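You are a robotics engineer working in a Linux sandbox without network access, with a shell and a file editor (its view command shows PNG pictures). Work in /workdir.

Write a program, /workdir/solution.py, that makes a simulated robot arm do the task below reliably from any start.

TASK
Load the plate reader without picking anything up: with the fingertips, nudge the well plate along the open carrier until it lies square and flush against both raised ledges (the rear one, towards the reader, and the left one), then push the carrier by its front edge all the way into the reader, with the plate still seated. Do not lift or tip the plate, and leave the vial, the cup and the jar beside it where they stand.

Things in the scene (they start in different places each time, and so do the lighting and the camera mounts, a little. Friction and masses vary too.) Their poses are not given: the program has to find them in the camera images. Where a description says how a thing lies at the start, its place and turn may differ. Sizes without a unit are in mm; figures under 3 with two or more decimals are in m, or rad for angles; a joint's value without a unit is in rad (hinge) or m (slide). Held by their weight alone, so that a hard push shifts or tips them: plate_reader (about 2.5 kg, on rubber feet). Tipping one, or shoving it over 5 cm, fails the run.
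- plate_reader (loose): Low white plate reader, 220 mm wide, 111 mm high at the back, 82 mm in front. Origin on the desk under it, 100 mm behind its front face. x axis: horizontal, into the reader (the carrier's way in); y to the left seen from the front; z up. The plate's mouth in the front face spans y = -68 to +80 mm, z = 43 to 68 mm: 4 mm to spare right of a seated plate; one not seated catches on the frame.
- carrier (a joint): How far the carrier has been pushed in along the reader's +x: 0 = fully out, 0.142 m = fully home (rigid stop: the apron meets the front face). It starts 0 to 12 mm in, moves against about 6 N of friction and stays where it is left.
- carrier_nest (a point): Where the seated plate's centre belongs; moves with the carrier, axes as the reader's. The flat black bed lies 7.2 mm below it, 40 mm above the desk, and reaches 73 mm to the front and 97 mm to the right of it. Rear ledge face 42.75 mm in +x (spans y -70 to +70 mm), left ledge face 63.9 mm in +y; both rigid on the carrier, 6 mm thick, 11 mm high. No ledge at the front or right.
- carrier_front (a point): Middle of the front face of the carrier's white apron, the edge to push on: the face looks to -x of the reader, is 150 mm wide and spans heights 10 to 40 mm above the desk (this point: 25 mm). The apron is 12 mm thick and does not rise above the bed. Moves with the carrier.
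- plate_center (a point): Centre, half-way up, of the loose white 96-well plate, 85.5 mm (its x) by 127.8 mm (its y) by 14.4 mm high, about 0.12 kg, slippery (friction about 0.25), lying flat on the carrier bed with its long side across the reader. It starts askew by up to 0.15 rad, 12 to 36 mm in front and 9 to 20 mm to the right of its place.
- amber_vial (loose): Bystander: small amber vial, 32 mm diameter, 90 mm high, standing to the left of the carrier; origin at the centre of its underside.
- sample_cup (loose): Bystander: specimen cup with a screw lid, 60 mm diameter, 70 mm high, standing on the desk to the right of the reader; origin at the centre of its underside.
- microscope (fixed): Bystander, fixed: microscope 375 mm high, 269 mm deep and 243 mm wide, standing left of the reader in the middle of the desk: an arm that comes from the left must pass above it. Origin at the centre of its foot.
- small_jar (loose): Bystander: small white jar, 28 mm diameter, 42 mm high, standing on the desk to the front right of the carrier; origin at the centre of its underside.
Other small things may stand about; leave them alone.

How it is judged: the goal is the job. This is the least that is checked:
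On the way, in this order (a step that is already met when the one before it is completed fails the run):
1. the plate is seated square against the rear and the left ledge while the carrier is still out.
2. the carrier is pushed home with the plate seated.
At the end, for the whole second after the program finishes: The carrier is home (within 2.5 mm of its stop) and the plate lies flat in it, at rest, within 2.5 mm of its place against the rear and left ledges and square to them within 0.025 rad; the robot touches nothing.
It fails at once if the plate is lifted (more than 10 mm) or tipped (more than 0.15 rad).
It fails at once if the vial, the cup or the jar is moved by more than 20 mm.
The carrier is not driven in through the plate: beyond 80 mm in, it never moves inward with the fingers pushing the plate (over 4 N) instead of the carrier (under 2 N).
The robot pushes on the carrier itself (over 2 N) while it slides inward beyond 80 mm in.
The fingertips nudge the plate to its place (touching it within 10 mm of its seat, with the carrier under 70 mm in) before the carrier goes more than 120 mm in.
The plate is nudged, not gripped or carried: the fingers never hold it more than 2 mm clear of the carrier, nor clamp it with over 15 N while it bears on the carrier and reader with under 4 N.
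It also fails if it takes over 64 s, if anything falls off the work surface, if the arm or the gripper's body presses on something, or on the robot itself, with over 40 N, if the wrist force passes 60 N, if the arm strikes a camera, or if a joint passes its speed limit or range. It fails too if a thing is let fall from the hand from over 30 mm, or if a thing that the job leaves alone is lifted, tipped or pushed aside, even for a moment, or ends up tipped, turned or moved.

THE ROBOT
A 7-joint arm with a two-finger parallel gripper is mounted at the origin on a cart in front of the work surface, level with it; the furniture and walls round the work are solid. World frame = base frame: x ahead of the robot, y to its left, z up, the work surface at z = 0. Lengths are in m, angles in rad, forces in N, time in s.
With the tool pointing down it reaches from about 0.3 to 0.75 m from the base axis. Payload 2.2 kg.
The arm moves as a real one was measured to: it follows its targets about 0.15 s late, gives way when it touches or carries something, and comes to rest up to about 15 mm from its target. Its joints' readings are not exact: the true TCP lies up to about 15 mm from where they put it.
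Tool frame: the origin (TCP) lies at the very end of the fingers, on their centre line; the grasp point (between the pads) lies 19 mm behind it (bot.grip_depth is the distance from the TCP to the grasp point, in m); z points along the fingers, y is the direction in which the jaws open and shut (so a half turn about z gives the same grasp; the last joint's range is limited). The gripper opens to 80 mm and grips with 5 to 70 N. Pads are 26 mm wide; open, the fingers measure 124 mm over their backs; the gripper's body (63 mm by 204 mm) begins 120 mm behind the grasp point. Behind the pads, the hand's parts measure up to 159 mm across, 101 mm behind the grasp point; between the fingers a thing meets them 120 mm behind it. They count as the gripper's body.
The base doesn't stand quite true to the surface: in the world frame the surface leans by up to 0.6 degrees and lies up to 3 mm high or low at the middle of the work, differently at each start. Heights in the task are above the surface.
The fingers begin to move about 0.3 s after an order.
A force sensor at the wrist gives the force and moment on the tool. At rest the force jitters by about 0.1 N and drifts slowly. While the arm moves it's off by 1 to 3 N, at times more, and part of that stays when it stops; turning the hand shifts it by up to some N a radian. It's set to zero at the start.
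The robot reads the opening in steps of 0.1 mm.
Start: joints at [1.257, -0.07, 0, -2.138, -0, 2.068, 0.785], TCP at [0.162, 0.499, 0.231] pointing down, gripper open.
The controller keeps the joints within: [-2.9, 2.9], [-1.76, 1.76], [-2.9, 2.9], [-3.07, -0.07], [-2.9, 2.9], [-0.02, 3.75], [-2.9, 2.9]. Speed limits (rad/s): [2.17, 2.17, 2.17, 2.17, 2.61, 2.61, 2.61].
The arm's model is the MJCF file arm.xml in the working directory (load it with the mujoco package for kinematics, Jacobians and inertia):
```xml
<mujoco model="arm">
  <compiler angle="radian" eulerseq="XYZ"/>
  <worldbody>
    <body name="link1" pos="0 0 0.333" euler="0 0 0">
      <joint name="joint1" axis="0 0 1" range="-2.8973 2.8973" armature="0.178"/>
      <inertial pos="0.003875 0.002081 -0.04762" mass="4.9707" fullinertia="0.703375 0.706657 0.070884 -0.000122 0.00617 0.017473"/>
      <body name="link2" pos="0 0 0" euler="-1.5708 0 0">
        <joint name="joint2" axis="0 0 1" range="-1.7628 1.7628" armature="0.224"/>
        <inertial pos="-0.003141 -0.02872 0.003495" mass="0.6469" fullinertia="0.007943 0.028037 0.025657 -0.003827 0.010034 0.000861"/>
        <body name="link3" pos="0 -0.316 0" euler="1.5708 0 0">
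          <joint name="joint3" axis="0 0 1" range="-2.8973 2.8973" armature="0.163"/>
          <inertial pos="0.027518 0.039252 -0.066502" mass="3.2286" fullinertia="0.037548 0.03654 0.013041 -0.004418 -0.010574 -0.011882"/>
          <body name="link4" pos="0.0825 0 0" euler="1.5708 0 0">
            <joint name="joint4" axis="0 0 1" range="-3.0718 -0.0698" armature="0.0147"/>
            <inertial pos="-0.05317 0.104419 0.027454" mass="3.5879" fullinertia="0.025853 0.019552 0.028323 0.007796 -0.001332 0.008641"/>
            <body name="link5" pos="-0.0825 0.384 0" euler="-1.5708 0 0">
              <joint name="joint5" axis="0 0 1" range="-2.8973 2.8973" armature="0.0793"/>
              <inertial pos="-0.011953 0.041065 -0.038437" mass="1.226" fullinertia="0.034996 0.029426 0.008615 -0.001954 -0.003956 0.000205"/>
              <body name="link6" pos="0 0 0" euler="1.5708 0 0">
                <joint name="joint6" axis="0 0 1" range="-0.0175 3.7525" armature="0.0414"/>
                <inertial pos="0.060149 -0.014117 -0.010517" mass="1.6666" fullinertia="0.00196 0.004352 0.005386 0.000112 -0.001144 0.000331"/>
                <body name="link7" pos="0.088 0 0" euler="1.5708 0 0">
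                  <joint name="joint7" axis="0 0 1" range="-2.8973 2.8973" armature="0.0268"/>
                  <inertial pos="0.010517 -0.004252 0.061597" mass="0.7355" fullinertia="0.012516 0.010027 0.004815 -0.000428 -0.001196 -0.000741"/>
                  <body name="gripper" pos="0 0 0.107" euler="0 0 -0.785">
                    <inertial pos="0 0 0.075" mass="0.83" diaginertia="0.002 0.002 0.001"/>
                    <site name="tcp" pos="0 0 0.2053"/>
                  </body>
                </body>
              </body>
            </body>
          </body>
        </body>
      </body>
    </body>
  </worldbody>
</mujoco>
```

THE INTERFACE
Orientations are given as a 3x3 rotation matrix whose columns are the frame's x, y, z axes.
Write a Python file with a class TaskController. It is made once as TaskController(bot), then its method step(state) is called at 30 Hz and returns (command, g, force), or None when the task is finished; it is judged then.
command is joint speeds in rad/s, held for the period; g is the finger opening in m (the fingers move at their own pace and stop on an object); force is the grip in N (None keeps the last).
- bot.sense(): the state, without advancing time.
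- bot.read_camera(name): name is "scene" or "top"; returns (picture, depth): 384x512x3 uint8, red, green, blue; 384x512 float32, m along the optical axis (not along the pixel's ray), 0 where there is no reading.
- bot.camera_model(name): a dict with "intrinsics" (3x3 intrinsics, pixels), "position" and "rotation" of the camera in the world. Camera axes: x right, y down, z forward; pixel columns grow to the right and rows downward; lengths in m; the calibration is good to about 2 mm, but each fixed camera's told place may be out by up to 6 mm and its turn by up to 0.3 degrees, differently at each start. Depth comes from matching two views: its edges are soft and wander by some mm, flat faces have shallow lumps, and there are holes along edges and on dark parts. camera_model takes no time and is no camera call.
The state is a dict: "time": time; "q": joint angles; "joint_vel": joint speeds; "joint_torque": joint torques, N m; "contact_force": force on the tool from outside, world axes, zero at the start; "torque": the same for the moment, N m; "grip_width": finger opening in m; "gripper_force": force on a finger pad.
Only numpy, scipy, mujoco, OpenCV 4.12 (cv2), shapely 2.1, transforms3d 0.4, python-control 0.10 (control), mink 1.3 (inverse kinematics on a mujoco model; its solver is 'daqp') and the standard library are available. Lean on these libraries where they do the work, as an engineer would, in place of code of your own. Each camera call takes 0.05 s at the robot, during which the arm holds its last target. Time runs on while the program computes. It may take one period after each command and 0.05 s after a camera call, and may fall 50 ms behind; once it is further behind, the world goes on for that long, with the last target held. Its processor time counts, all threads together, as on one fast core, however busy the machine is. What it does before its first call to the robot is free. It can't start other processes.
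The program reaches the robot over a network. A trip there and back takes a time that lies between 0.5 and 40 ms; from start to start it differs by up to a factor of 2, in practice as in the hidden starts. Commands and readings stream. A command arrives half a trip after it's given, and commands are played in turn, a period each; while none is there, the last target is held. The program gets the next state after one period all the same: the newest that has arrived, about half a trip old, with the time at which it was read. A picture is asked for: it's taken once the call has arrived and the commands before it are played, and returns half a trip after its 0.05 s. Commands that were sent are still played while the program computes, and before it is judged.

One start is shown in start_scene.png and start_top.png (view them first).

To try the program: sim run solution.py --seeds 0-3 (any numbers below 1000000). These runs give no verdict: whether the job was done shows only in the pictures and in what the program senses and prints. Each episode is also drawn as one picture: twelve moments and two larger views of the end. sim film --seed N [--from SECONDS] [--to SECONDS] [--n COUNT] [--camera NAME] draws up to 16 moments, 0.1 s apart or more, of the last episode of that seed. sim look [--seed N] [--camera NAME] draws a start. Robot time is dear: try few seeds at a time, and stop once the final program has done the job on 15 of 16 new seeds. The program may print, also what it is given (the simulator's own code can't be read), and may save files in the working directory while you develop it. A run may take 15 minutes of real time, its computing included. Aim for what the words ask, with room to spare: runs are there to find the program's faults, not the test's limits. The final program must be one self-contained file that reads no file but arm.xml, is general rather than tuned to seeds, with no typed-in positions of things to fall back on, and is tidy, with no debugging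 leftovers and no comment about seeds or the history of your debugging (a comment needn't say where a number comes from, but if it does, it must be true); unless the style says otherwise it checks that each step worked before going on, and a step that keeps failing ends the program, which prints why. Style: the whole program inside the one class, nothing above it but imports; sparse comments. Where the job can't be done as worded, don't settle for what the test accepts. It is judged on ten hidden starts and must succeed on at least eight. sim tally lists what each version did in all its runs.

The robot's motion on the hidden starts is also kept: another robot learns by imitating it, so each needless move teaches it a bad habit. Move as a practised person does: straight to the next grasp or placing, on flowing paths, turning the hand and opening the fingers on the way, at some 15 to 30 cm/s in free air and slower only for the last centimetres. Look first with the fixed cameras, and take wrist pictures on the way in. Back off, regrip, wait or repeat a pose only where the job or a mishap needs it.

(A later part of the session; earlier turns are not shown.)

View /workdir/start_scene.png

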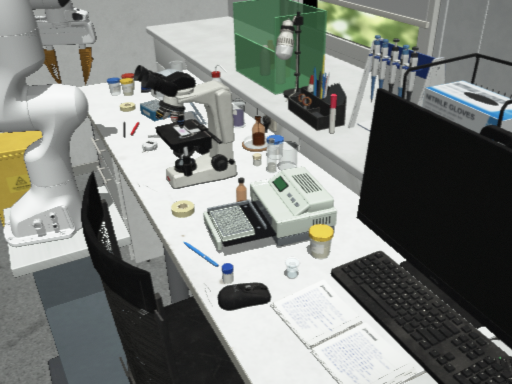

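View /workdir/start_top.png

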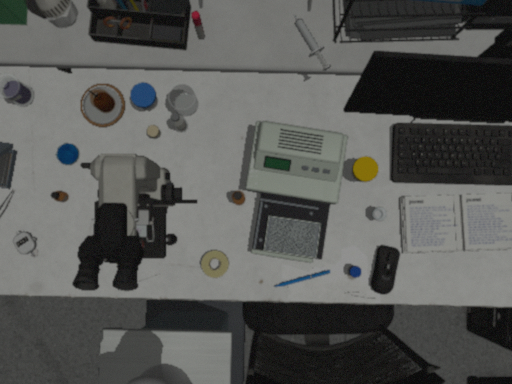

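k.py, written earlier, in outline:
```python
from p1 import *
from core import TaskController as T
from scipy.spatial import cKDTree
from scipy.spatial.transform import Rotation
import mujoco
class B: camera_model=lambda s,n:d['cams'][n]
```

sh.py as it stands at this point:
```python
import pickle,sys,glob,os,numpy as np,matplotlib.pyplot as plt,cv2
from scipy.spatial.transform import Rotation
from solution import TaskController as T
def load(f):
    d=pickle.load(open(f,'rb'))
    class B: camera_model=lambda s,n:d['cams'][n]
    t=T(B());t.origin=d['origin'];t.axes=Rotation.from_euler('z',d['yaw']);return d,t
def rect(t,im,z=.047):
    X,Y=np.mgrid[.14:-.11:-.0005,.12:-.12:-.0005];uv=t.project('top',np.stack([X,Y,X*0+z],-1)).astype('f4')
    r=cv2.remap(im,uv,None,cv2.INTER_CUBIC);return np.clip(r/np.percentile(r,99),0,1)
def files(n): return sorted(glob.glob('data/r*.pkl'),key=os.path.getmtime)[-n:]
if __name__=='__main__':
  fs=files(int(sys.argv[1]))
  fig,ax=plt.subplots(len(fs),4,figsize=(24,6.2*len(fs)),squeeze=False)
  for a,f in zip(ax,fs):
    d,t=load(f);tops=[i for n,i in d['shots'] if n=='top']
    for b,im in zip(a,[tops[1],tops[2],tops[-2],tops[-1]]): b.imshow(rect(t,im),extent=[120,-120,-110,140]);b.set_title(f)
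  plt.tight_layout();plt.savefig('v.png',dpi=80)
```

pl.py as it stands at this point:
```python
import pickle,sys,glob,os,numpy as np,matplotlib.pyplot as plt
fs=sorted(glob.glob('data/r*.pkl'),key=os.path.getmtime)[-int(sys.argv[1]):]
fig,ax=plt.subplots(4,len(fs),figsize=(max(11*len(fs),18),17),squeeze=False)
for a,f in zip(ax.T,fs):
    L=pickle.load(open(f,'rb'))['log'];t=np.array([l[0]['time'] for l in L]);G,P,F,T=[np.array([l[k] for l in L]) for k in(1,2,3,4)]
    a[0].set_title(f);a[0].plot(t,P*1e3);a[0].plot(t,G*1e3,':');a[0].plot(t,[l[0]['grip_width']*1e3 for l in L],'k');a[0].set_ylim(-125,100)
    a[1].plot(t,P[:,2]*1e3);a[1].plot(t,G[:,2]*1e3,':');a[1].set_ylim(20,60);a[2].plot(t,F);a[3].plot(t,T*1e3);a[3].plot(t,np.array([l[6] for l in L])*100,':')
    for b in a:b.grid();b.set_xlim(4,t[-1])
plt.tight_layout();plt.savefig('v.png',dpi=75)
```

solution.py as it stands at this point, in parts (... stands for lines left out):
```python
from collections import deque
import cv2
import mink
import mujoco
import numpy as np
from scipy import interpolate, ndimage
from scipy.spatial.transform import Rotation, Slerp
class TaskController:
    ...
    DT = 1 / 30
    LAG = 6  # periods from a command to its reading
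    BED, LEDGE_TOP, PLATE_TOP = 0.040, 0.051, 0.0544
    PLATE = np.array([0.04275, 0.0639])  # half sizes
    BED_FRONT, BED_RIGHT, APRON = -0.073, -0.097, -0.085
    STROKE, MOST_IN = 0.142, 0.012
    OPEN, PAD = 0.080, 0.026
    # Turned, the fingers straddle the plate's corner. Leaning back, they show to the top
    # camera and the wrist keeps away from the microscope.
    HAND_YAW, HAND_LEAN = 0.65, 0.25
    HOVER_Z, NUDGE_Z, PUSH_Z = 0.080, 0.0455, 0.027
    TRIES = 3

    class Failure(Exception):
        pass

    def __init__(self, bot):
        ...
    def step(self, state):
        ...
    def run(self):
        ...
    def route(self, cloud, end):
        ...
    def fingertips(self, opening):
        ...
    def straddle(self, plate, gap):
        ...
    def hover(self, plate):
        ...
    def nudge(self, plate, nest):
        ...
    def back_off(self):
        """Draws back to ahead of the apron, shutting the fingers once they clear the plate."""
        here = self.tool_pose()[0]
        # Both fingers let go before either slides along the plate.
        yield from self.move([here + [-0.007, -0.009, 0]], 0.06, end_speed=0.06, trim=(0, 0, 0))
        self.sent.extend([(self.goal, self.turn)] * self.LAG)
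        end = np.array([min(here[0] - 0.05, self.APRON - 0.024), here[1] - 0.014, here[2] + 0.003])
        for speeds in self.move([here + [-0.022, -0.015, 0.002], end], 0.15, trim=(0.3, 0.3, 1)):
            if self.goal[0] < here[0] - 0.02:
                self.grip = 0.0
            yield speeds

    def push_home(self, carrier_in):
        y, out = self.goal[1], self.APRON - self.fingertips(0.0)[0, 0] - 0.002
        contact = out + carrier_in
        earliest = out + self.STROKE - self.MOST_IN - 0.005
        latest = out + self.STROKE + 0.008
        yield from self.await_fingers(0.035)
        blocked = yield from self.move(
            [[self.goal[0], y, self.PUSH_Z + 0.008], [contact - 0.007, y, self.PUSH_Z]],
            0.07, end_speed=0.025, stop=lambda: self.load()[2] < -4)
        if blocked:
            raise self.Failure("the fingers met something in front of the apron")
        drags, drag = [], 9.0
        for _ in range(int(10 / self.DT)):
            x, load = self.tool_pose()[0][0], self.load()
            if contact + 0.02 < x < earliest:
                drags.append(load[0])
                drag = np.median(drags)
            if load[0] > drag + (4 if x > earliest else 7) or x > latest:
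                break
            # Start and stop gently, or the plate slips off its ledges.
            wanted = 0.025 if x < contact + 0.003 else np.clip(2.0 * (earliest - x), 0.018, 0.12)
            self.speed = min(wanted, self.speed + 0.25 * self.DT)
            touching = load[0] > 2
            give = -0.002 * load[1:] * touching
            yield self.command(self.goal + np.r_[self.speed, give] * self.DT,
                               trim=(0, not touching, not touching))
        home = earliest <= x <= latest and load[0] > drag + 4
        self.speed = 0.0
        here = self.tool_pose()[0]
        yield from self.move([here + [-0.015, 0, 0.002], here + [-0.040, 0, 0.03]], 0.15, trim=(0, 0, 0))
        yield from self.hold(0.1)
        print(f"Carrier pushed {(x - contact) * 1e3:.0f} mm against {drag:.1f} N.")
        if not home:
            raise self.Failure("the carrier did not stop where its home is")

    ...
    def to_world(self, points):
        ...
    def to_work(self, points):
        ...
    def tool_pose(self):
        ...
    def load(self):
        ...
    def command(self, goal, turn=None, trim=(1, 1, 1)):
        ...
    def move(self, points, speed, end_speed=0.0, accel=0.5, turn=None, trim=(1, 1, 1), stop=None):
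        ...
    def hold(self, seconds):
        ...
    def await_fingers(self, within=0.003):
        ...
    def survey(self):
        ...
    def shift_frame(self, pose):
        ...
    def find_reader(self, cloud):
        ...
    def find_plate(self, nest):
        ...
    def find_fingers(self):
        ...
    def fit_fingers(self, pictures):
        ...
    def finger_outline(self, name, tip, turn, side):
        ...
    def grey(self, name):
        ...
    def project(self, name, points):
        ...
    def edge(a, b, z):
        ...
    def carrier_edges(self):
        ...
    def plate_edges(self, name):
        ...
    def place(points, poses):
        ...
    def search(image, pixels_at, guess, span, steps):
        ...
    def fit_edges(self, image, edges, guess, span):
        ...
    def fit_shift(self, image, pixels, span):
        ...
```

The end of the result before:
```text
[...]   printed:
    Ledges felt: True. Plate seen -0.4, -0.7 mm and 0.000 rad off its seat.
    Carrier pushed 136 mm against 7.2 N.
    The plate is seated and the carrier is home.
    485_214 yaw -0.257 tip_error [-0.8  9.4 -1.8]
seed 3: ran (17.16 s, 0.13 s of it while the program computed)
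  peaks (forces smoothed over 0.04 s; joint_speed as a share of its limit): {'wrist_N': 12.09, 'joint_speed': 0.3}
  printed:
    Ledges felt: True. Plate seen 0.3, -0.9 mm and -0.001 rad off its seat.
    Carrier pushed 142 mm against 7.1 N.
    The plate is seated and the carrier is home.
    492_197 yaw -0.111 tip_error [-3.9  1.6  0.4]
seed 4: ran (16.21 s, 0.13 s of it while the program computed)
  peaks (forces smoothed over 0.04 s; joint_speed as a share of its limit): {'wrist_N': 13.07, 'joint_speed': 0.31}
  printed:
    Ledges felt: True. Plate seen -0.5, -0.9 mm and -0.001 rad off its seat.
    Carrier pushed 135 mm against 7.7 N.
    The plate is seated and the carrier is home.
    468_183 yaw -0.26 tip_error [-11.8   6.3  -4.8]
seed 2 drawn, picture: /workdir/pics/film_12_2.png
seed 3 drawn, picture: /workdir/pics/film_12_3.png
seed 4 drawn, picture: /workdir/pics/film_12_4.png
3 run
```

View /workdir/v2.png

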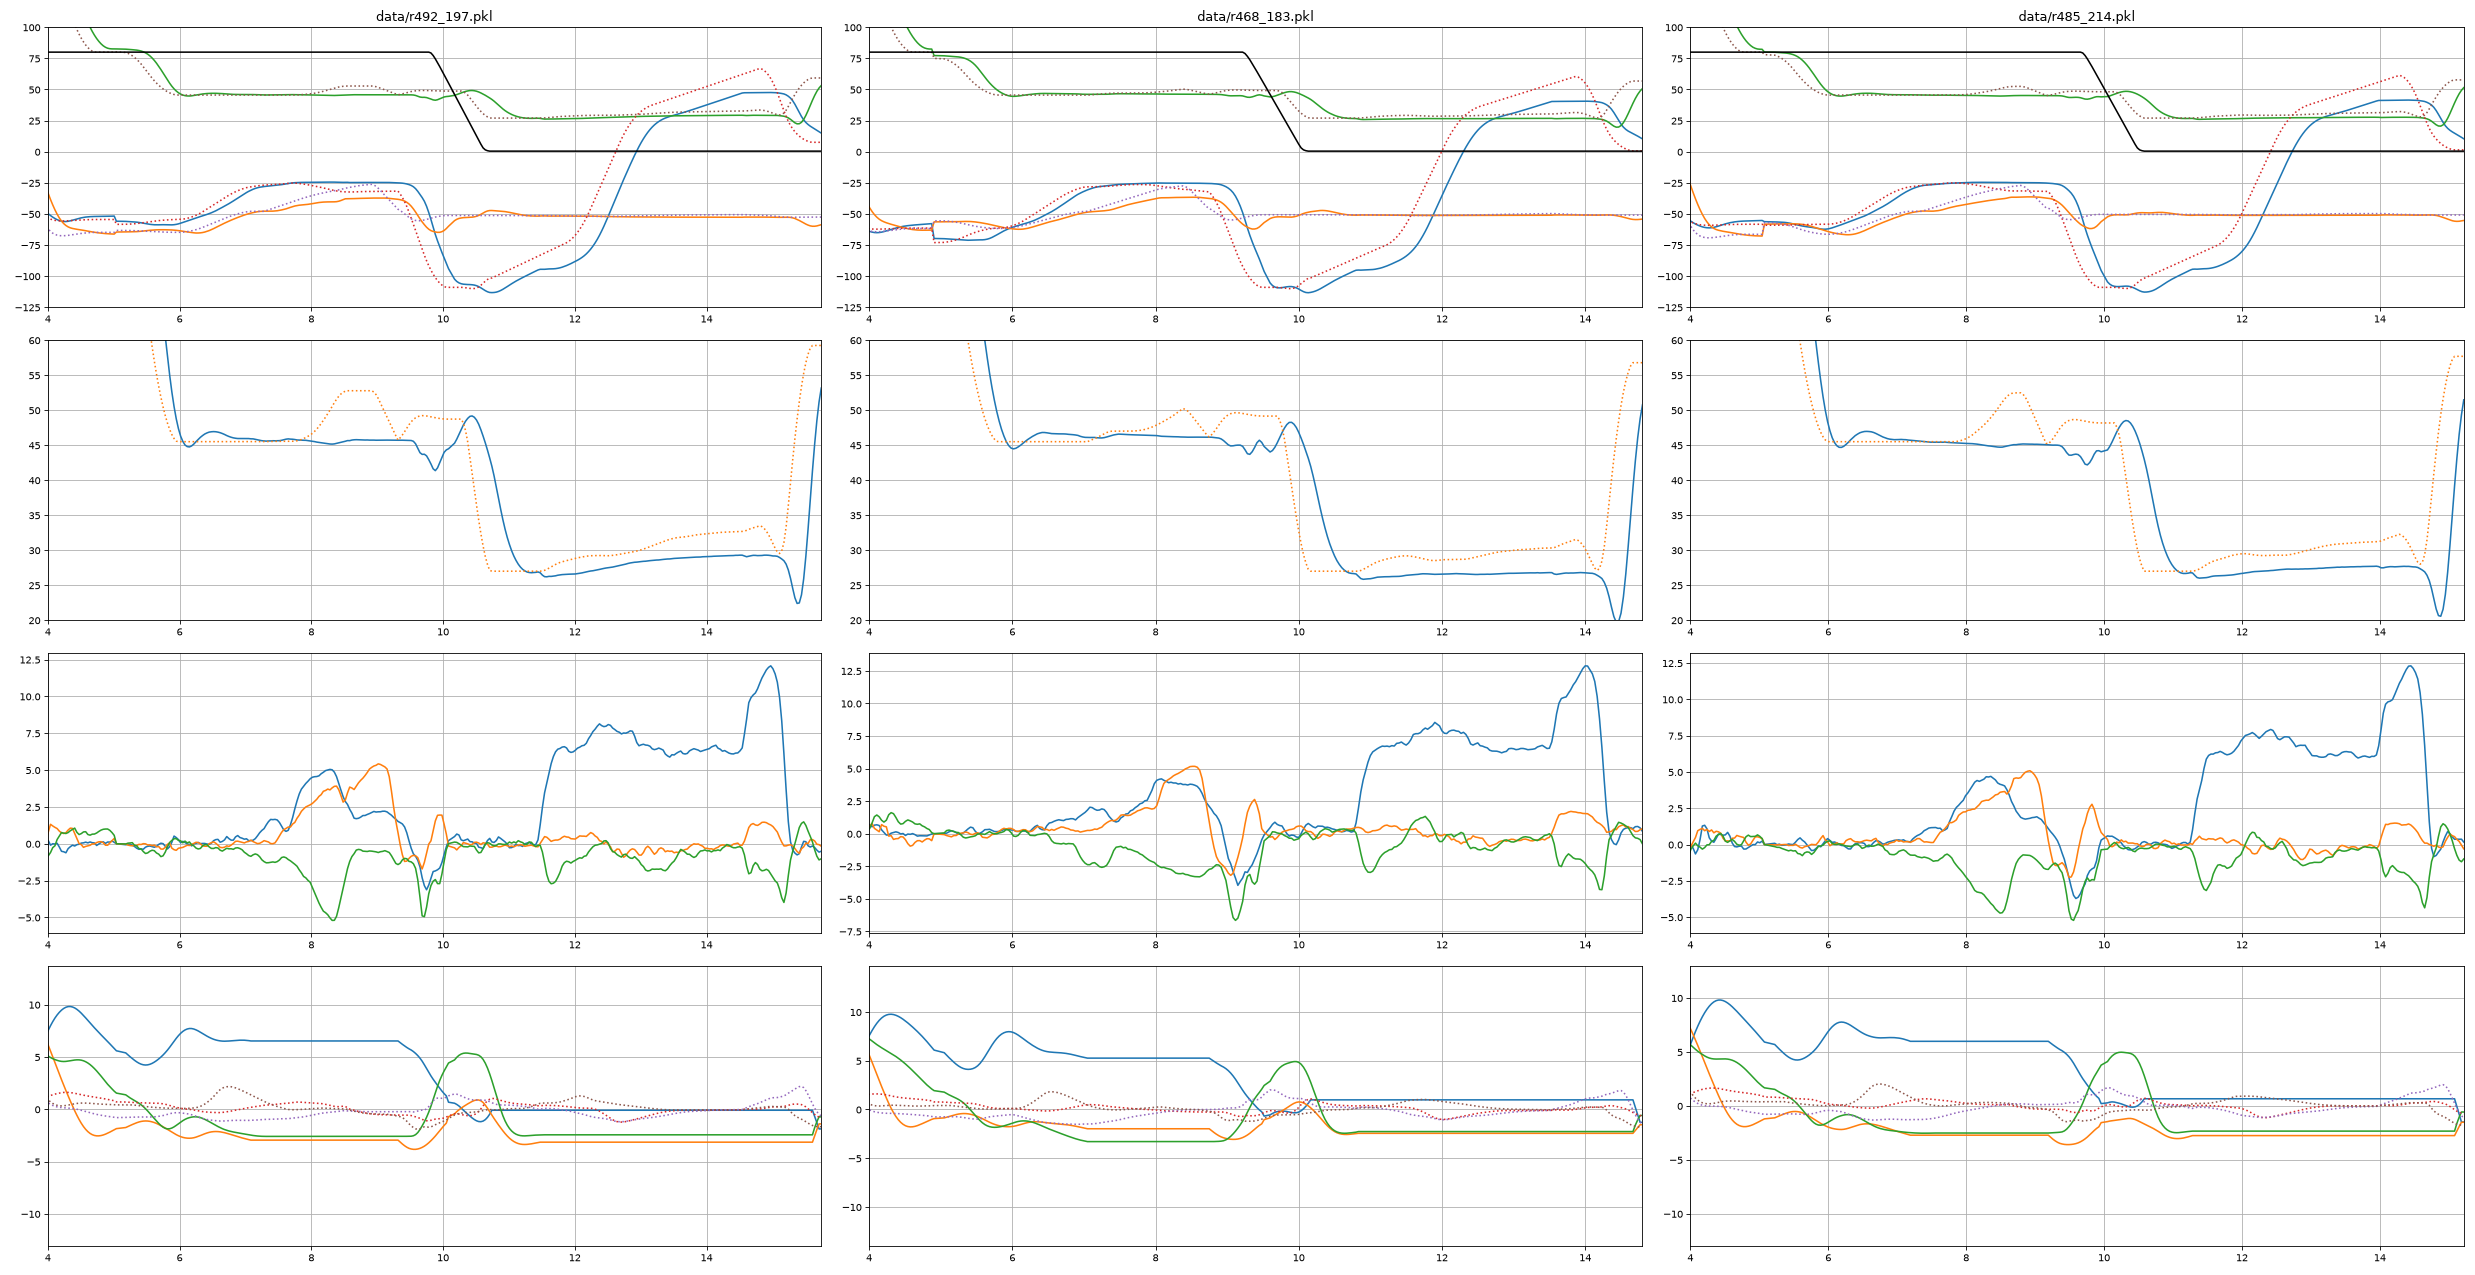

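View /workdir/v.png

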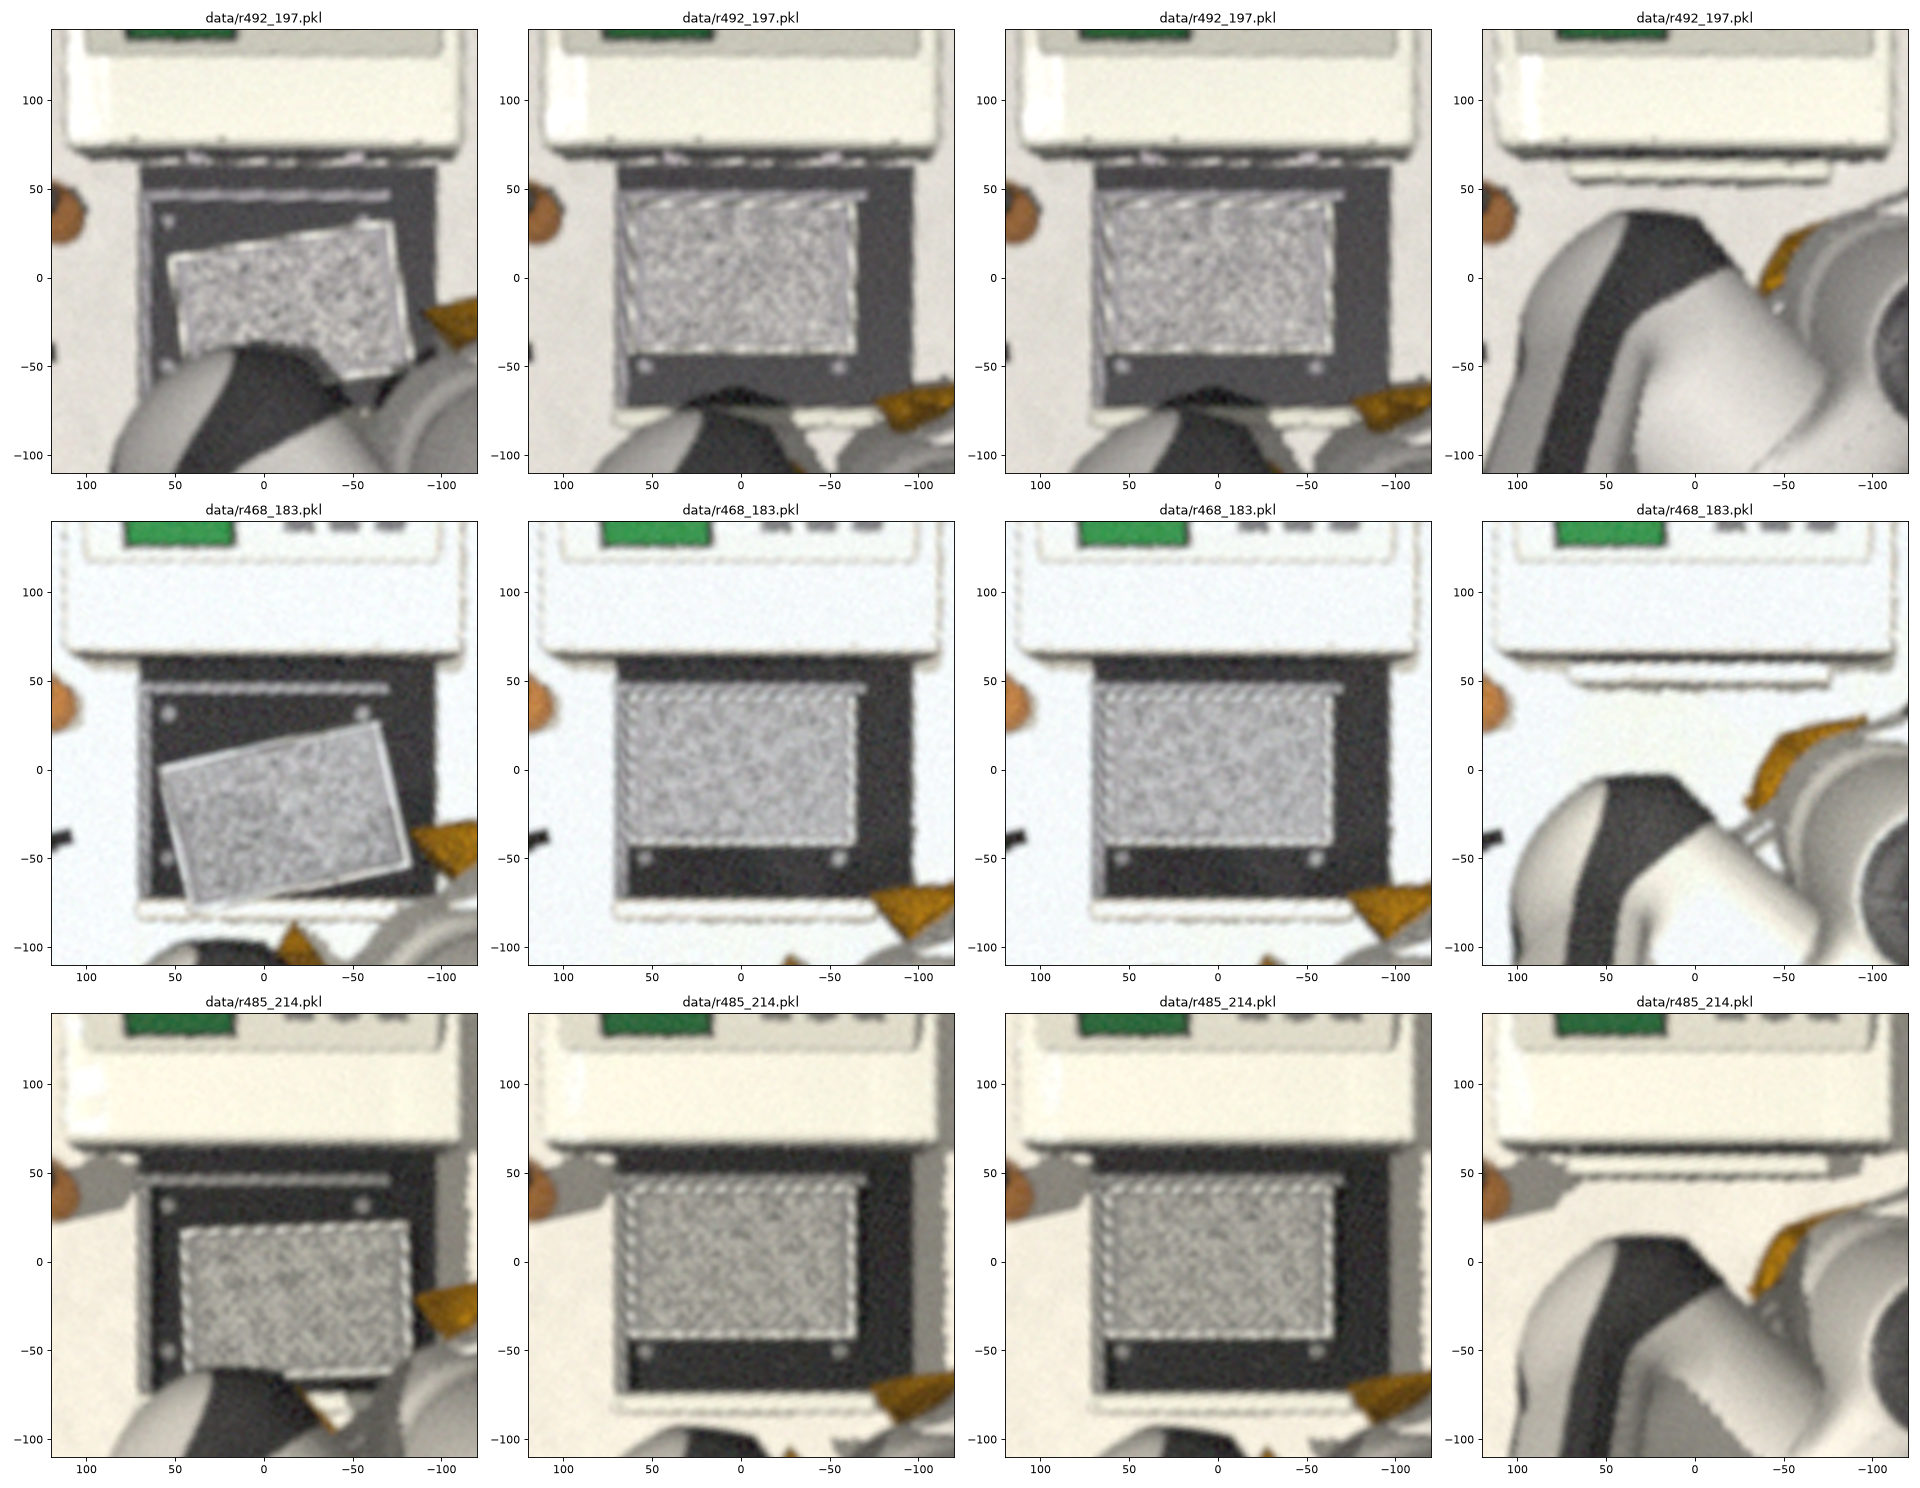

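```bash
cd /workdir; python - <<'E'
s=open('solution.py').read()
s=s.replace("0.080, 0.0455, 0.027","0.080, 0.0463, 0.027")
s=s.replace('''        here = self.tool_pose()[0]
        # Both''','''        here = self.tool_pose()[0]
        here[2] = max(here[2] + 0.003, self.goal[2])
        # Both''')
s=s.replace("here[1] - 0.014, here[2] + 0.003])","here[1] - 0.014, here[2] + 0.002])").replace("here + [-0.022, -0.015, 0.002], end]","here + [-0.022, -0.014, 0.005], end]")
s=s.replace("here + [-0.015, 0, 0.002], here + [-0.040, 0, 0.03]","here + [-0.012, 0, 0.009], here + [-0.040, 0, 0.035]")
open('solution.py','w').write(s)
E
cat > cl.py <<'E'
import k,sys,numpy as np,pickle,matplotlib.pyplot as plt
from sh import files
k.S+=[('gripper',(0,s*.045,z),r) for s in(-1,1) for z,r in((.195,.015),(.15,.025),(.1,.035))]
fig,ax=plt.subplots(1,3,figsize=(21,7))
for f in files(int(sys.argv[1])):
    L=pickle.load(open(f,'rb'))['log'];t=np.array([l[0]['time'] for l in L]);c=[k.clear(l[0]['q']) for l in L];Q=np.array([l[0]['q'] for l in L])
    P=np.array([k.t.tcp(q)[0] for q in Q]);n=(t<5).sum()
    print(f,'transit',min(c[:n]),'work',min(c[n:]),'q4min',Q[:,3].min().round(2),'q6max',Q[:,5].max().round(2))
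    ax[0].plot(-P[:,1],P[:,2]);ax[1].plot(-P[:,1],P[:,0]);ax[2].plot(t[2:],np.linalg.norm(P[2:]-P[:-2],axis=1)/(t[2:]-t[:-2]))
ax[0].plot(-k.M[::9,1],k.M[::9,2],'k,');ax[1].plot(-k.M[::9,1],k.M[::9,0],'k,');plt.tight_layout();plt.savefig('v3.png',dpi=75)
E
(cat solution.py; echo TOUCH=False; cat wrap.txt) > dev.py; sim run dev.py --seeds 5-7; python pl.py 3; python cl.py 6 | tail -6
```

View /workdir/v.png

View /workdir/v3.png

```text
seed 5: ran (17.18 s, 0.14 s of it while the program computed)
  peaks (forces smoothed over 0.04 s; joint_speed as a share of its limit): {'wrist_N': 12.42, 'joint_speed': 0.3}
  printed:
    Ledges felt: True. Plate seen -0.1, -1.3 mm and -0.000 rad off its seat.
    Carrier pushed 143 mm against 7.1 N.
    The plate is seated and the carrier is home.
    463_210 yaw -0.203 tip_error [-5.3  7.3 -1.9]
seed 6: ran (16.67 s, 0.13 s of it while the program computed)
  peaks (forces smoothed over 0.04 s; joint_speed as a share of its limit): {'wrist_N': 11.47, 'joint_speed': 0.29}
  printed:
    Ledges felt: True. Plate seen -0.4, -0.7 mm and -0.001 rad off its seat.
    Carrier pushed 131 mm against 7.1 N.
    The plate is seated and the carrier is home.
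    472_264 yaw -0.172 tip_error [-2.3  4.5 -3.7]
seed 7: ran (23.5 s, 0.13 s of it while the program computed)
  peaks (forces smoothed over 0.04 s; joint_speed as a share of its limit): {'wrist_N': 12.24, 'joint_speed': 0.28}
  printed:
    Ledges felt: True. Plate seen -0.3, -2.9 mm and -0.004 rad off its seat.
    Ledges felt: True. Plate seen -0.2, -0.9 mm and -0.003 rad off its seat.
    Carrier pushed 138 mm against 7.4 N.
    The plate is seated and the carrier is home.
    455_290 yaw -0.212 tip_error [-2.5  8.6 -4. ]
seed 5 drawn, picture: /workdir/pics/film_15_5.png
seed 6 drawn, picture: /workdir/pics/film_15_6.png
seed 7 drawn, picture: /workdir/pics/film_15_7.png
3 run
data/r492_197.pkl transit (0.06109501207720397, 'gripper') work (0.10780114482901496, 'link5') q4min -2.65 q6max 2.72
data/r468_183.pkl transit (0.04901504092174444, 'gripper') work (0.07397024122239057, 'link5') q4min -2.78 q6max 2.8
data/r485_214.pkl transit (0.065717728009631, 'gripper') work (0.10871370275094358, 'link5') q4min -2.7 q6max 2.77
data/r463_210.pkl transit (0.050887613139491736, 'gripper') work (0.10937007869795604, 'link5') q4min -2.73 q6max 2.74
data/r472_264.pkl transit (0.06838809354571708, 'gripper') work (0.16938973553053652, 'link5') q4min -2.58 q6max 2.67
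data/r455_290.pkl transit (0.07416480209605075, 'gripper') work (0.19160322106857414, 'link4') q4min -2.56 q6max 2.65
```

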